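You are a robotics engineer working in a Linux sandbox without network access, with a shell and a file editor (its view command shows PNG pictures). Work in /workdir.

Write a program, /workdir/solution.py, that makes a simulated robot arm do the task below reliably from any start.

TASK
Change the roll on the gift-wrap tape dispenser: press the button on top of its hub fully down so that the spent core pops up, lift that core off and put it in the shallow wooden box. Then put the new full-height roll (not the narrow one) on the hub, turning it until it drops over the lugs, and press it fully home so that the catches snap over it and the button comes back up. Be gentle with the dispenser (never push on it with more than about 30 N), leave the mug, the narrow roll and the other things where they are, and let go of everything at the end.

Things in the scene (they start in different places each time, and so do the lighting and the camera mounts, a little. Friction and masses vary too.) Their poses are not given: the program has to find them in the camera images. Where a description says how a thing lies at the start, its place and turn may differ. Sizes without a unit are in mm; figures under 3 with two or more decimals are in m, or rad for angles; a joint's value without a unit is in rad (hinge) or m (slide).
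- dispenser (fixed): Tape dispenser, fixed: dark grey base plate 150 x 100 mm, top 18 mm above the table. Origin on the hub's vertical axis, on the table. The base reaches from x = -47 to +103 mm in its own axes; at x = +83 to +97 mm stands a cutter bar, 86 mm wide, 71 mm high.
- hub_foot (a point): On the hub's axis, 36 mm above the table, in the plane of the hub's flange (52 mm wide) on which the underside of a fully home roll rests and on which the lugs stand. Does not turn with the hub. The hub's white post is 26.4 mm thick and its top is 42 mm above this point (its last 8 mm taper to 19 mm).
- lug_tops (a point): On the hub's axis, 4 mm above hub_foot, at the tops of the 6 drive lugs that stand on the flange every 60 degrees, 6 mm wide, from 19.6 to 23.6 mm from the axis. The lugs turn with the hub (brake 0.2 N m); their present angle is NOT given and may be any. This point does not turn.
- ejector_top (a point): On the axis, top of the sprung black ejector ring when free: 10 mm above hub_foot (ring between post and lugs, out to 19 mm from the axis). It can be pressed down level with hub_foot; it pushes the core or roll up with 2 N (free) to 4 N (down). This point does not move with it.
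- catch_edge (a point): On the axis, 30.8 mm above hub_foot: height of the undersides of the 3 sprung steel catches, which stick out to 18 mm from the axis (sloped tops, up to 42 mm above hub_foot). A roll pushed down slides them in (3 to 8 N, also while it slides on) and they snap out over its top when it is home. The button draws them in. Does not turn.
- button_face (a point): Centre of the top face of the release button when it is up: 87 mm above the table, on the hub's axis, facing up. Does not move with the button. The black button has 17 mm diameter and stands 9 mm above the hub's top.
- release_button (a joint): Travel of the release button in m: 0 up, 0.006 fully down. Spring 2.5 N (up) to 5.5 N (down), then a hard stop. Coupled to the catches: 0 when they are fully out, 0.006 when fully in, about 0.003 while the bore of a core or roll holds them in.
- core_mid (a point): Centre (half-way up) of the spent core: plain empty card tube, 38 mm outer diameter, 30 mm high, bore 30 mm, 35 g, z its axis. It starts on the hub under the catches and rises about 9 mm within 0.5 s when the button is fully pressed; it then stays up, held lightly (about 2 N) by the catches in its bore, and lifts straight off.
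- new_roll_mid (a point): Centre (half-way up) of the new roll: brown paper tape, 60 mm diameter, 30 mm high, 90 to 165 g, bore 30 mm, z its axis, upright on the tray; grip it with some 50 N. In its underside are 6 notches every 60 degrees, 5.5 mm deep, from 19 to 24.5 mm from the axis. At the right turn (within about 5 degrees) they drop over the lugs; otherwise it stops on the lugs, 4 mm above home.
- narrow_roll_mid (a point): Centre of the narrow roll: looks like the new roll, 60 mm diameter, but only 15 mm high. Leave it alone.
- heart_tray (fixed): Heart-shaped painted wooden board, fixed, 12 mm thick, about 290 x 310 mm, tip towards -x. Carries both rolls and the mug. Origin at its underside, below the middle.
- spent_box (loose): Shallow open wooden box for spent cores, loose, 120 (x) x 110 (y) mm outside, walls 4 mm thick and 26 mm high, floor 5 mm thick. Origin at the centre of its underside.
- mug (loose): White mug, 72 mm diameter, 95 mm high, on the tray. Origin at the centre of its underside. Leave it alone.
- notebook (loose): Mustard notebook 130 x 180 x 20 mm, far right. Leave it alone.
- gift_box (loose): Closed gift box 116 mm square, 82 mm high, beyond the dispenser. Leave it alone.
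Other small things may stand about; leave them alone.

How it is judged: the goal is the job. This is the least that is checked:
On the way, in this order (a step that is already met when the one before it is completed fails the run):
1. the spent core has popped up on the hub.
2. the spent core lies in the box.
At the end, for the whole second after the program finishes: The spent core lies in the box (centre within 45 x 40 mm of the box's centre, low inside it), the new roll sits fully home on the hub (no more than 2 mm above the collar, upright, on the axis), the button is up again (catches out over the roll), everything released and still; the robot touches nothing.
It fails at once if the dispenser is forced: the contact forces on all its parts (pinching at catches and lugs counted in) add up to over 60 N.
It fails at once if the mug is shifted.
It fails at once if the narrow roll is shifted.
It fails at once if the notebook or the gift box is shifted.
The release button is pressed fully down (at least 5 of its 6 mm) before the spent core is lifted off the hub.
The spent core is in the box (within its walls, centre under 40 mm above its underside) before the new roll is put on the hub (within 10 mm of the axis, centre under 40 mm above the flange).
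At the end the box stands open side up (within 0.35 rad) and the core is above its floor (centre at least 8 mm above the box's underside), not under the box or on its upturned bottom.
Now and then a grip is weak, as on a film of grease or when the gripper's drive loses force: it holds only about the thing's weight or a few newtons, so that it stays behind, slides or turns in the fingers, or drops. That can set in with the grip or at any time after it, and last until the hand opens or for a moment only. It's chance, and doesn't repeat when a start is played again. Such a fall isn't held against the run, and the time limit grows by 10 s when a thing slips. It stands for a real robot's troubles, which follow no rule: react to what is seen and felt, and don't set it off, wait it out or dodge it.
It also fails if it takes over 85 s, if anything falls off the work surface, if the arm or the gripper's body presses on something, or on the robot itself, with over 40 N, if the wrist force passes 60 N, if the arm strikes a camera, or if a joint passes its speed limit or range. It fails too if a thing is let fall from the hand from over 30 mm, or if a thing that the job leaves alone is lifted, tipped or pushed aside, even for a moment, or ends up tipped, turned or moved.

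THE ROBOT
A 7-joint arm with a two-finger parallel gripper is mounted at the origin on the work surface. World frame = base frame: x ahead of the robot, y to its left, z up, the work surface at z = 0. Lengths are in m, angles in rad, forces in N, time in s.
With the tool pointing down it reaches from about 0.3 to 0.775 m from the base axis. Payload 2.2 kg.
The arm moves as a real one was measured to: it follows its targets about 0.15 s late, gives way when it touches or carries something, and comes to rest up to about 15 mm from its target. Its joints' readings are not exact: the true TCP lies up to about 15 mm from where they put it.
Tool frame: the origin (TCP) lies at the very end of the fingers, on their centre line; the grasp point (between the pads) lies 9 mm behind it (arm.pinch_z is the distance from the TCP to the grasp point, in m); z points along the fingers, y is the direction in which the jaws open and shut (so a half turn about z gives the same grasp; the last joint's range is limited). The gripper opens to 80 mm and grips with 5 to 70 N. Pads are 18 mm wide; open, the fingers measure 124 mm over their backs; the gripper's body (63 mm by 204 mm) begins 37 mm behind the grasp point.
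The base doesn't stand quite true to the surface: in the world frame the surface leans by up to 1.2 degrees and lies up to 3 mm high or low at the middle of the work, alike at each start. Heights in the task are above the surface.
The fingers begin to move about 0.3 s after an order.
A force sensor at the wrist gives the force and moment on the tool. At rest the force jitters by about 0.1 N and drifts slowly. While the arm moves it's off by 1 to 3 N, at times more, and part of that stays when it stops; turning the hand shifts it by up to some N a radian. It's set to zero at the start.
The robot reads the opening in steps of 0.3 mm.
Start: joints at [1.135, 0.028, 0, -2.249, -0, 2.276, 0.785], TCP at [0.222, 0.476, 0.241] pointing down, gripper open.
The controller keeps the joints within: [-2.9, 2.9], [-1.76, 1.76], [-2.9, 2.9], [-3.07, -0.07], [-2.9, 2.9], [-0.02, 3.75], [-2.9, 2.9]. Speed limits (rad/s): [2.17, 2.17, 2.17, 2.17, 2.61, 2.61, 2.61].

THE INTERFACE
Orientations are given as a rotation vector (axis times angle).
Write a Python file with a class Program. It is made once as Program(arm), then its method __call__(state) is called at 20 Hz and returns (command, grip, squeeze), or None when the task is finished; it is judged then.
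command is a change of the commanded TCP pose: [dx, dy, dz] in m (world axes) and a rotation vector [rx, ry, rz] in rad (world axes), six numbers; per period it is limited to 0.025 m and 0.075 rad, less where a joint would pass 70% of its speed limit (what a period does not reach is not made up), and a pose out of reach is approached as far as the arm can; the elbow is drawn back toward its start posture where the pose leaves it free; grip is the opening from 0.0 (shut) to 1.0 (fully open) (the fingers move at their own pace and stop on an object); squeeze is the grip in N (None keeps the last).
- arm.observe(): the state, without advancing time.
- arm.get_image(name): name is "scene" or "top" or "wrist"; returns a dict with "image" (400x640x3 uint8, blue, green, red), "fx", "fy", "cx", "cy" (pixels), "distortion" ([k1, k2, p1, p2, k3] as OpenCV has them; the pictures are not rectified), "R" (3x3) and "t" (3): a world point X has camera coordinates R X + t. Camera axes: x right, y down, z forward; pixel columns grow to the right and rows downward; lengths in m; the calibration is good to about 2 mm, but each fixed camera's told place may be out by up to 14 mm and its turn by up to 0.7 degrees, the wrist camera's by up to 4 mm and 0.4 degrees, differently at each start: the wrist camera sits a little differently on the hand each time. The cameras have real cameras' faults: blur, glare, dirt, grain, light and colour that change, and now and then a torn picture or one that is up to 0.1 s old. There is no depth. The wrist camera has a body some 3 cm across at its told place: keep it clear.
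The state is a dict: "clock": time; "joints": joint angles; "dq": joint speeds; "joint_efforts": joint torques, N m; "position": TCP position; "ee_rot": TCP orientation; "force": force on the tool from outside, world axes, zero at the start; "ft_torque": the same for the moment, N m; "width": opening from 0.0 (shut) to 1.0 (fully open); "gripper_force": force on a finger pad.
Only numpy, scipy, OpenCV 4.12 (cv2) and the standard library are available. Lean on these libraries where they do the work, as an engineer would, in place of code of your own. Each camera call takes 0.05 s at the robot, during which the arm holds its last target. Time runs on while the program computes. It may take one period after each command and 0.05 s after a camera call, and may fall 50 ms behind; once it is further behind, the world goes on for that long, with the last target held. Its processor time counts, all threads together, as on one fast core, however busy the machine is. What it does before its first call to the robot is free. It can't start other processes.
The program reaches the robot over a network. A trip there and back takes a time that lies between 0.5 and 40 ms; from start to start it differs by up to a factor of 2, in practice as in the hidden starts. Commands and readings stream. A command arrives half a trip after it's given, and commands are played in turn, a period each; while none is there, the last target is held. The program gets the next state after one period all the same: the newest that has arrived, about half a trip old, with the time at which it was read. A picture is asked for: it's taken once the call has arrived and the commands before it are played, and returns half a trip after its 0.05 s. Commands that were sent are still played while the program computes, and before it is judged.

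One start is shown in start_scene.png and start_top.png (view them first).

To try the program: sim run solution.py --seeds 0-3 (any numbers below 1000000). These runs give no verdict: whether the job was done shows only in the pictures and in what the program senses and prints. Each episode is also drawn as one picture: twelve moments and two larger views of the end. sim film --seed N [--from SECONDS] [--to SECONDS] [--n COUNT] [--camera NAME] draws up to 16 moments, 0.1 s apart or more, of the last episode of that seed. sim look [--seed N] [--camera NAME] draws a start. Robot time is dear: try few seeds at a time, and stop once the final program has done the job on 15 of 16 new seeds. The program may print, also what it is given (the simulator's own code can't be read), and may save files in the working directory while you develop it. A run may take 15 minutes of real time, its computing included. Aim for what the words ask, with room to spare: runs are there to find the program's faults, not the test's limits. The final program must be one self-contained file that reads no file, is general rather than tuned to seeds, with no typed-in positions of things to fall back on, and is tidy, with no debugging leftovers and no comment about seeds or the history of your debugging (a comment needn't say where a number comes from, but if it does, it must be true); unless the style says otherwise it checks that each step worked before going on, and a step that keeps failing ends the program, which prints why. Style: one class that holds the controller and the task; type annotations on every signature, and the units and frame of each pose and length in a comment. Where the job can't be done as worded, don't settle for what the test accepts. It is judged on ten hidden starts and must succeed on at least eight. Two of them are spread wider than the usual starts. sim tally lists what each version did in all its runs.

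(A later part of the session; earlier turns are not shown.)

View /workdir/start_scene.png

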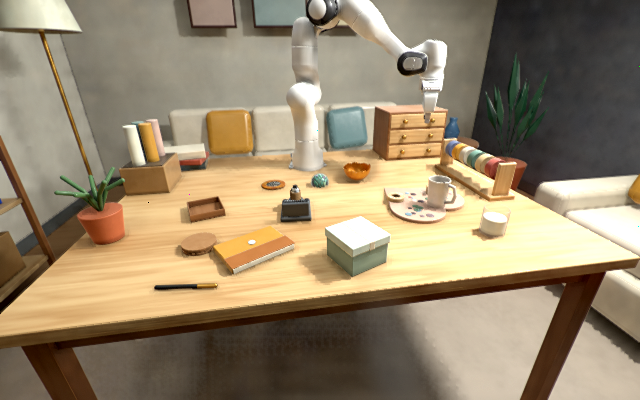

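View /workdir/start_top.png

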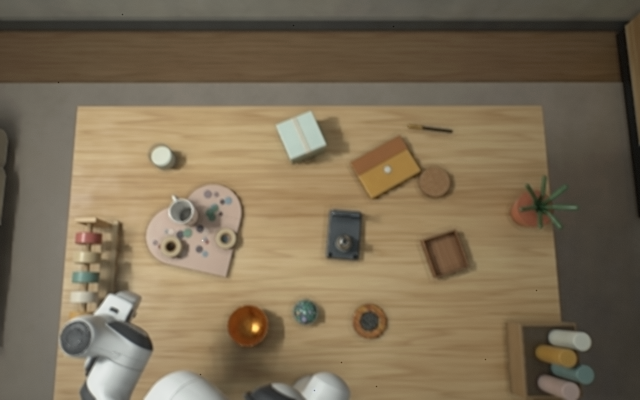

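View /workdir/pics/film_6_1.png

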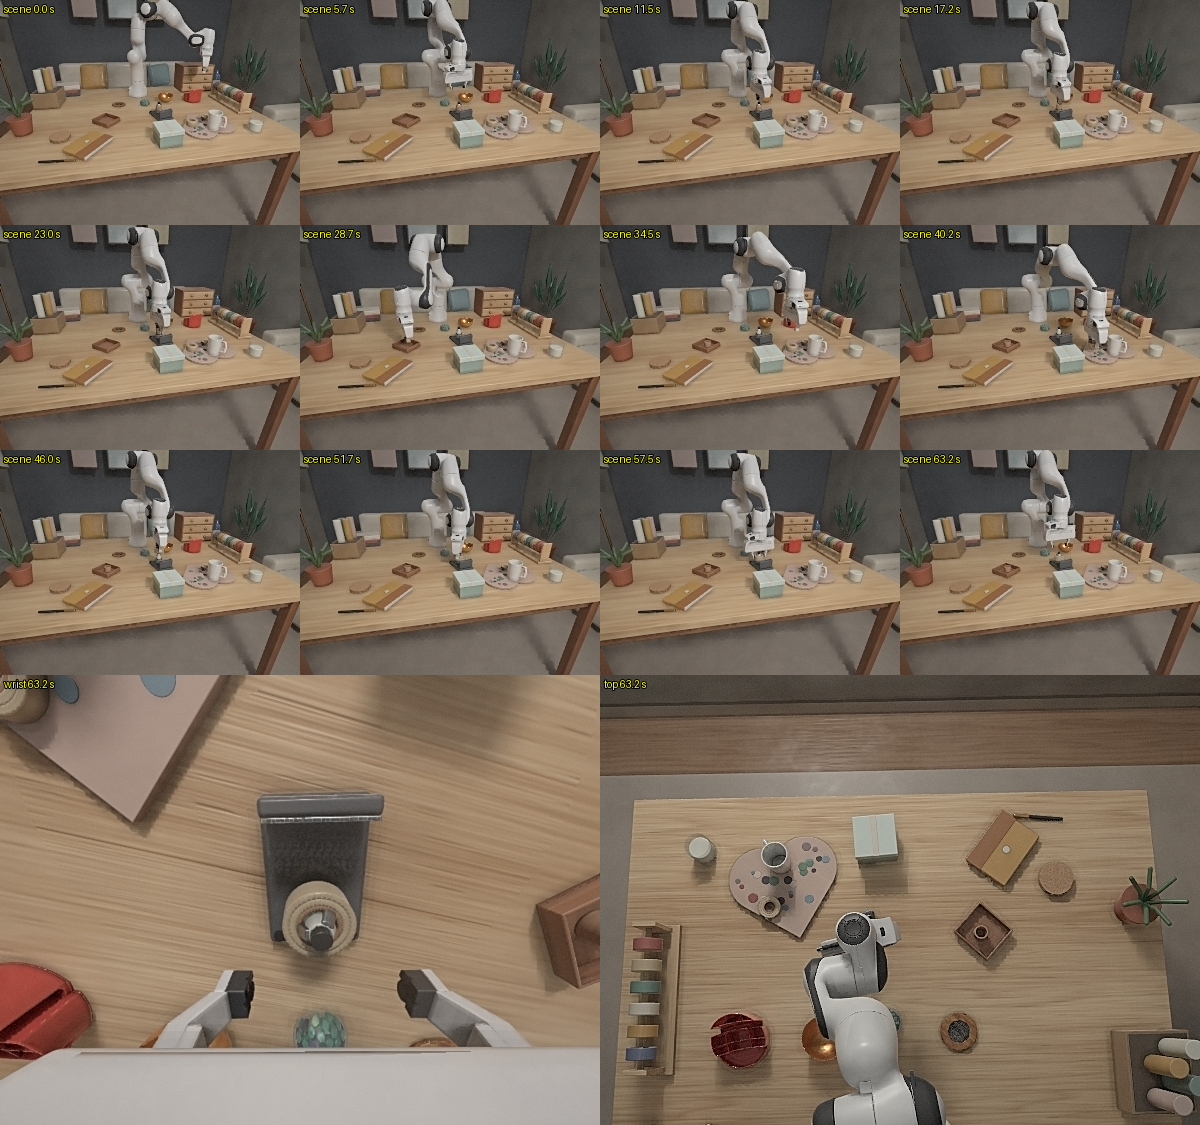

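```bash
cd /workdir; cat > ident.py <<'E'
import pickle,sys,numpy as np
from scipy.spatial.transform import Rotation as R
DH=[(0,.333,0),(0,0,-1),(0,.316,1),(.0825,0,1),(-.0825,.384,-1),(0,0,1),(.088,0,1)]
def fk(q):
    A=np.eye(3);p=np.zeros(3);ax=[];o=[]
    for (a,d,al),t in zip(DH,q):
        p=p+A[:,0]*a; A=A@R.from_euler('XZ',[al*np.pi/2,t]).as_matrix(); p=p+A[:,2]*d; ax.append(A[:,2]);o.append(p)
    return np.array(ax),np.array(o),A
for pid in sys.argv[1:]:
    log=pickle.load(open('data/r_%s.pkl'%pid,'rb'))[0]
    E=[];V=[];ok=[];Q=[]
    for i,(st,g,y,tr,w,op) in enumerate(log[:-1]):
        ax,o,A=fk(st['joints']); 
        if i in(0,500):print(A.T@(st['position']-o[-1]))
        J=np.r_[np.cross(ax,st['position']-o).T,ax.T]
        e=np.r_[g+tr[:3]-st['position'],(R.from_rotvec(tr[3:])*R.from_euler('xz',[np.pi,y])*R.from_rotvec(st['ee_rot']).inv()).as_rotvec()]
        E.append(np.linalg.pinv(J)@e);V.append(st['dq']);ok.append(np.linalg.norm(st['force'])<2.5);Q.append(st['joints'])
    E,V,ok,Q=map(np.array,(E,V,ok,Q)); Ac=np.gradient(V,.05,axis=0)
    for j in range(7):
        m=ok&(abs(V[:,j])>.01)&(abs(V).max(1)<.5)
        X=np.c_[np.sign(V[m,j]),V[m,j],Ac[m,j],np.ones(m.sum())]; c=np.linalg.lstsq(X,E[m,j],rcond=None)[0]
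        s=ok&(abs(V[:,j])<.003)&(abs(V).max(1)<.1)
        print(j+1,m.sum(),np.round(c,4),'rms',np.round((X@c-E[m,j]).std(),4),'stuck',np.round(np.percentile(E[s,j],[2,98]),4),'q',np.round([Q[:,j].min(),Q[:,j].max()],2))
E
python3 ident.py 5440 5441
```

```text
[-2.34829830e-16 -5.47915629e-16  2.19200000e-01]
[ 3.89427524e-16 -6.40643024e-16  2.19200000e-01]
1 398 [1.000e-04 1.869e-01 2.350e-02 2.900e-03] rms 0.0077 stuck [-0.006   0.0179] q [-0.66  1.13]
2 437 [ 0.0176  0.2089  0.0264 -0.0108] rms 0.0153 stuck [-0.0314  0.0165] q [-0.05  0.75]
3 398 [-0.0024  0.1984  0.0034 -0.003 ] rms 0.0077 stuck [-0.0128  0.0044] q [-0.28  0.24]
4 312 [ 0.0076  0.2944  0.0268 -0.0091] rms 0.0191 stuck [-0.0279  0.0188] q [-2.6  -1.76]
5 297 [ 0.0039  0.4395  0.0037 -0.0041] rms 0.0129 stuck [-0.0293  0.0245] q [-0.13  0.12]
6 391 [ 0.0326  0.1512  0.0203 -0.0018] rms 0.0117 stuck [-0.0394  0.0337] q [2.21 2.77]
7 191 [0.0245 0.2226 0.0247 0.0047] rms 0.0137 stuck [-0.0256  0.041 ] q [-1.59  0.83]
[-3.24100416e-16 -7.25442240e-16  2.19200000e-01]
[ 7.15341436e-16 -3.93289723e-16  2.19200000e-01]
1 227 [0.0056 0.179  0.0173 0.0064] rms 0.008 stuck [-0.0074  0.0153] q [-0.42  1.13]
2 430 [ 0.0211  0.1931  0.0297 -0.0088] rms 0.0173 stuck [-0.0301  0.0333] q [-0.2   0.79]
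3 220 [ 0.0027  0.1829  0.0089 -0.0062] rms 0.0071 stuck [-0.0113  0.0039] q [-0.23  0.13]
4 284 [ 0.0064  0.3175  0.0327 -0.0067] rms 0.019 stuck [-0.0288  0.023 ] q [-2.77 -1.64]
5 181 [0.0095 0.4056 0.0064 0.0007] rms 0.0107 stuck [-0.0261  0.0249] q [-0.07  0.1 ]
6 387 [ 0.0318  0.1512  0.0192 -0.0028] rms 0.0118 stuck [-0.0388  0.0365] q [2.17 2.83]
7 175 [0.0259 0.2564 0.0254 0.0036] rms 0.0132 stuck [-0.027   0.0385] q [-1.52  0.83]
```

```bash
cd /workdir; cat > ident2.py <<'E'
import sys; sys.argv=sys.argv[:1]
from ident import *
np.set_printoptions(precision=1,suppress=True,linewidth=200)
for f in ('data/p1_3178.pkl','data/p1_3179.pkl'):
  log,_=pickle.load(open(f,'rb'))
  for st,p,r in log[::5]:
    if 10.5<st['clock']<19.3:
        ax,o,A=fk(st['joints']);J=np.r_[np.cross(ax,st['position']-o).T,ax.T]
        e=np.r_[p-st['position'],(R.from_rotvec(r)*R.from_rotvec(st['ee_rot']).inv()).as_rotvec()]
        print(round(st['clock'],1),np.linalg.pinv(J)@e*1e3,st['dq']*1e3)
E
python3 ident2.py
```

```text
10.6 [-0.4  6.7  1.2  8.2  9.8 12.5  3.5] [-16.5   0.4  17.7   4.2  -0.1   3.    0.1]
10.9 [-0.3 12.5  1.1 12.9  9.5  9.9  3.8] [-17.    0.3  16.1  16.4   0.4  -0.   -0.6]
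11.1 [-0.3 17.9  1.1 17.1  9.1  7.4  4.1] [-14.6   8.3  15.1  19.9  -0.7  -0.    0. ]
11.4 [-0.3 18.6  1.1 18.6  8.8  4.8  4.4] [-13.3  26.9  13.   32.6  -0.3  -0.5   0.1]
11.6 [-0.2 13.2  0.9 12.3  8.1  4.2  5. ] [-12.1  21.2  11.4  24.5  -0.1   1.2   0.2]
11.9 [-0.1  7.4  0.7  5.3  7.1  5.7  5.6] [-10.5  -0.1  10.4  -0.1   0.1   0.4   0.1]
12.1 [ 0.1  1.7  0.4 -3.   6.1  8.3  6.3] [-10.   -0.2   9.1   0.3  -0.3   0.5   0.5]
12.4 [  0.2  -4.1   0.2 -11.2   5.1  10.9   6.9] [-9.3  0.2  8.4 -3.3  0.   1.5 -0. ]
12.6 [  0.3  -9.8   0.1 -16.1   4.4  13.5   7.4] [ -7.6   0.3   8.2 -16.5   0.5  -0.6   0.1]
12.9 [  0.5 -15.5  -0.1 -20.6   3.6  16.1   7.8] [ -8.2   0.9   7.7 -14.6   0.1  -0.7   0.2]
13.1 [  0.5 -16.7  -0.1 -18.6   3.3  16.6   8.1] [ -7.3   0.2   6.2 -10.9  -0.1   0.4  -0.3]
13.4 [  2.5 -16.8   1.1 -18.1   2.7  16.7  11.7] [-6.8 -0.6  6.7 -0.4  0.2  0.5 -0.8]
13.6 [  3.9 -16.8   1.4 -18.2   2.   16.7  17.6] [-0.9  0.7 22.4 -1.1 -0.2 -1.2  0.6]
13.9 [  4.8 -16.8   1.1 -18.2   1.2  16.7  23.6] [ 0.  -0.1 16.9 -0.3 -1.   0.9 -0.4]
14.1 [  5.5 -16.8   1.  -18.1   0.3  16.7  27.5] [-0.3 -0.1 19.9 -0.3 -0.7  1.  18. ]
14.4 [  6.  -16.7   1.  -18.1  -0.7  16.7  28.7] [-0.9  0.3 19.2  0.2  0.2 -0.1 21.2]
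14.6 [  4.  -16.7  -0.5 -18.   -1.3  16.7  25.4] [-0.5  0.5 13.4  0.6 -0.6  0.6 14.1]
14.9 [  1.8 -16.7  -2.1 -18.1  -1.2  16.7  21.3] [-0.5  0.7 -0.2  0.4  0.7  0.1 -0.5]
15.1 [ -1.2 -16.8  -4.1 -18.2  -0.9  16.7  15.7] [-8.6 -0.6  1.1  1.   0.3 -0.5  0.4]
15.4 [ -1.9 -16.8  -4.  -18.2  -1.   16.7  10.4] [-22.    0.4   0.5  -0.2  -0.2   1.    0.1]
15.6 [ -2.7 -16.8  -3.9 -18.2  -1.1  16.7   5.1] [-17.6  -0.1  -0.3  -0.3   0.1   0.1  -0.2]
15.9 [ -3.4 -16.8  -3.8 -18.1  -1.2  16.7  -0.2] [-20.2  -0.4  -0.1   0.6   0.2  -0.    0. ]
16.1 [ -1.7 -16.8  -2.  -18.1  -1.6  16.7  -1. ] [-15.2   0.7   0.1  -0.2   0.3   0.2   0.3]
16.4 [ -1.3 -20.6  -1.6 -18.   -1.8  12.7  -0.9] [-0.4  0.1 -0.6  1.5 -0.5 -0.3 -0.1]
16.6 [ -1.3 -25.3  -1.7 -17.7  -1.9   6.   -0.8] [  0.1 -20.2   0.7   0.1  -0.6  -1.8   0.2]
16.9 [ -1.3 -25.8  -1.7 -17.4  -2.1  -0.8  -0.7] [ -0.3 -21.4   0.9   0.3   1.2  -0.   -0.5]
17.1 [ -1.3 -26.9  -1.7 -16.5  -2.2  -7.5  -0.6] [ -0.6 -21.9   0.   -3.2   0.6  -0.4  -0.3]
17.4 [ -1.3 -27.4  -1.8 -14.9  -2.4 -14.3  -0.5] [ -0.1 -24.6   0.4  -3.9   0.5   0.2  -0.1]
17.6 [ -1.3 -22.8  -1.7 -13.4  -2.4 -15.8  -0.4] [ -0.5 -20.6  -0.6  -6.3  -0.3  -0.3  -0.1]
17.9 [ -1.3 -17.1  -1.7 -12.3  -2.3 -11.8  -0.5] [-0.4 -0.5  0.  -2.7  0.1  1.1  0. ]
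18.1 [ -1.2 -10.8  -1.6 -10.6  -2.2  -5.1  -0.6] [ -0.7   0.6  -0.5 -12.9  -0.4   0.   -0.8]
18.4 [-1.2 -4.4 -1.5 -8.2 -2.1  1.7 -0.7] [ -0.1   0.1   0.  -10.5   0.8  -0.4  -0.4]
18.6 [-1.2  2.  -1.4 -5.9 -1.9  8.5 -0.8] [-0.2  0.2 -0.2 -9.4  1.  -0.5  0.3]
18.9 [-1.1  7.6 -1.4 -4.1 -1.8 15.2 -0.9] [-0.4 13.8 -0.2 -1.7  0.1  0.3 -0.5]
19.1 [-1.1  3.7 -1.3 -4.  -1.8 16.6 -0.9] [-1.1 19.1 -0.5 -0.2 -0.  -0.2  0.1]
10.7 [ 5.8  7.7 -5.7 14.5 -3.4  5.2 17.7] [-5.4  0.3  9.5 14.9 -5.6 -0.3 -0.1]
10.9 [ 5.9 14.6 -6.  22.5 -3.6  0.2 19. ] [-6.6 -0.2  9.6 14.9 -5.5  0.8  0.6]
11.2 [ 6.1 19.8 -6.3 29.4 -3.7 -4.9 20.3] [-5.5 20.7  6.9 33.  -5.  -0.3 -0.6]
11.4 [  6.3  19.7  -6.7  31.3  -3.6 -10.1  21.3] [-4.2 30.   6.2 44.7 -4.1  0.7  2.2]
11.7 [  6.3  14.1  -6.9  23.2  -3.6 -11.2  21.2] [-3.9 23.4  5.1 33.3 -4.8  0.8  3.1]
11.9 [ 6.3  7.5 -6.9 12.9 -3.5 -8.1 20.9] [-5.2 -1.   5.2  0.1 -4.5  1.2  2.2]
12.2 [ 6.4  0.5 -6.9  0.7 -3.5 -2.9 20.6] [-5.2 -0.6  3.5  0.3 -2.9 -0.6  0.2]
12.4 [  6.6  -6.5  -6.9 -11.5  -3.5   2.3  20.5] [-5.3  0.5  4.3  0.9 -3.3  0.7 -0.2]
12.7 [  6.7 -13.5  -6.9 -21.7  -3.5   7.4  20.4] [ -4.3   0.3   2.8 -17.   -3.4   0.3  -0.3]
12.9 [  6.8 -20.5  -6.9 -30.1  -3.4  12.6  20.3] [ -3.4  -1.7   1.7 -14.3  -3.5   0.6   0.3]
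13.2 [  7.1 -21.8  -6.8 -29.1  -3.4  13.6  20.5] [-3.7  0.5  2.8 -9.5 -2.1 -1.  -0.1]
13.4 [  9.  -22.3  -6.5 -29.4  -3.7  14.   22.9] [-1.2  1.2  2.5 -0.8 -1.6 -0.6  1.9]
13.7 [ 10.4 -23.   -6.8 -30.6  -4.7  14.5  24.8] [ 0.3 -0.1 18.   0.5 -6.   0.1 18.8]
13.9 [ 11.3 -23.6  -7.5 -31.4  -5.8  15.   25.9] [ 0.3  0.8 14.  -1.1 -4.1 -0.4 15.1]
14.2 [ 12.3 -24.3  -8.  -32.2  -7.   15.5  27.1] [ 0.1  0.4 15.6 -1.1 -3.6  0.2 15.6]
14.4 [ 13.3 -24.5  -8.6 -32.6  -8.2  16.   28.3] [-0.2 -2.5 14.3 -3.7 -4.7 -0.  15.8]
14.7 [ 11.9 -24.   -9.7 -31.8  -9.1  16.1  26.6] [-1.2 -2.3 10.9 -2.7 -3.9 -0.1 11.6]
14.9 [  9.7 -23.4 -10.1 -30.9  -8.9  15.8  23.8] [ 0.5 -0.   0.  -0.6  0.1  0.4  0.8]
15.2 [  6.4 -22.9 -10.6 -29.9  -8.3  15.3  19.9] [-1.6 -0.8  0.2  0.7 -1.2 -0.5 -0.5]
15.4 [  5.3 -22.2  -9.9 -28.8  -8.1  14.8  16.6] [-18.6   0.2   0.2  -1.   -2.9  -0.9   0.5]
15.7 [  4.6 -21.6  -9.1 -27.7  -8.3  14.3  13.3] [-13.3   0.7  -0.3   0.8  -2.2  -0.3  -0.2]
15.9 [  3.7 -20.9  -8.3 -26.5  -8.4  13.8   9.9] [-14.3  -0.6   0.8  -0.2  -2.6  -0.1   0.6]
16.1 [  5.4 -20.8  -7.1 -26.3  -8.8  13.7   9.8] [-11.2   1.    0.    0.6  -0.4  -0.2  -0.5]
16.4 [  5.8 -23.3  -6.9 -26.2  -9.   11.1   9.9] [-0.4  0.2 -0.6  0.7 -0.3  0.6 -0.6]
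16.6 [  5.8 -25.   -6.9 -26.   -9.    6.7  10. ] [  0.1 -17.8   0.6  -0.2  -0.7  -0.2   0.1]
16.9 [  5.7 -25.   -6.9 -25.6  -9.    2.3  10.1] [ -0.3 -13.3   0.3  -0.2   0.7   0.1  -0.7]
17.1 [  5.7 -25.7  -6.9 -25.2  -9.   -2.2  10.2] [  0.3 -13.2   0.2  -0.3  -0.8   2.1   0.4]
17.4 [  5.7 -26.1  -6.9 -24.8  -9.   -6.6  10.3] [ -0.5 -14.6  -0.7   0.4  -0.1  -0.6  -0.7]
17.6 [  5.6 -23.5  -6.9 -24.6  -9.   -7.6  10.4] [ -0.1 -11.8   0.1  -0.3   0.5  -0.1  -0.2]
17.9 [  5.6 -20.2  -6.8 -24.1  -8.9  -5.   10.3] [ 0.1 -0.  -0.5 -1.8 -0.3  0.7 -0. ]
18.1 [  5.6 -16.1  -6.7 -21.9  -8.8  -0.5  10.3] [ -0.1   0.4  -0.2 -15.   -0.1   0.6   0.1]
18.4 [  5.5 -12.   -6.7 -18.7  -8.7   3.9  10.2] [  0.5  -0.7   0.8 -14.    0.1   0.5   0.4]
18.6 [  5.5  -7.9  -6.6 -15.7  -8.6   8.2  10.2] [  0.1  -0.5  -0.3 -12.9  -1.    0.3  -0.9]
18.9 [  5.5  -3.8  -6.5 -12.6  -8.5  12.6  10.1] [ -0.4   0.1  -0.3 -12.9  -0.5  -0.9  -0.4]
19.1 [ 5.5 -2.9 -6.5 -9.4 -8.4 13.5 10.1] [ 0.8 -0.2  0.3 -7.7  1.1  0.2  0.5]
```

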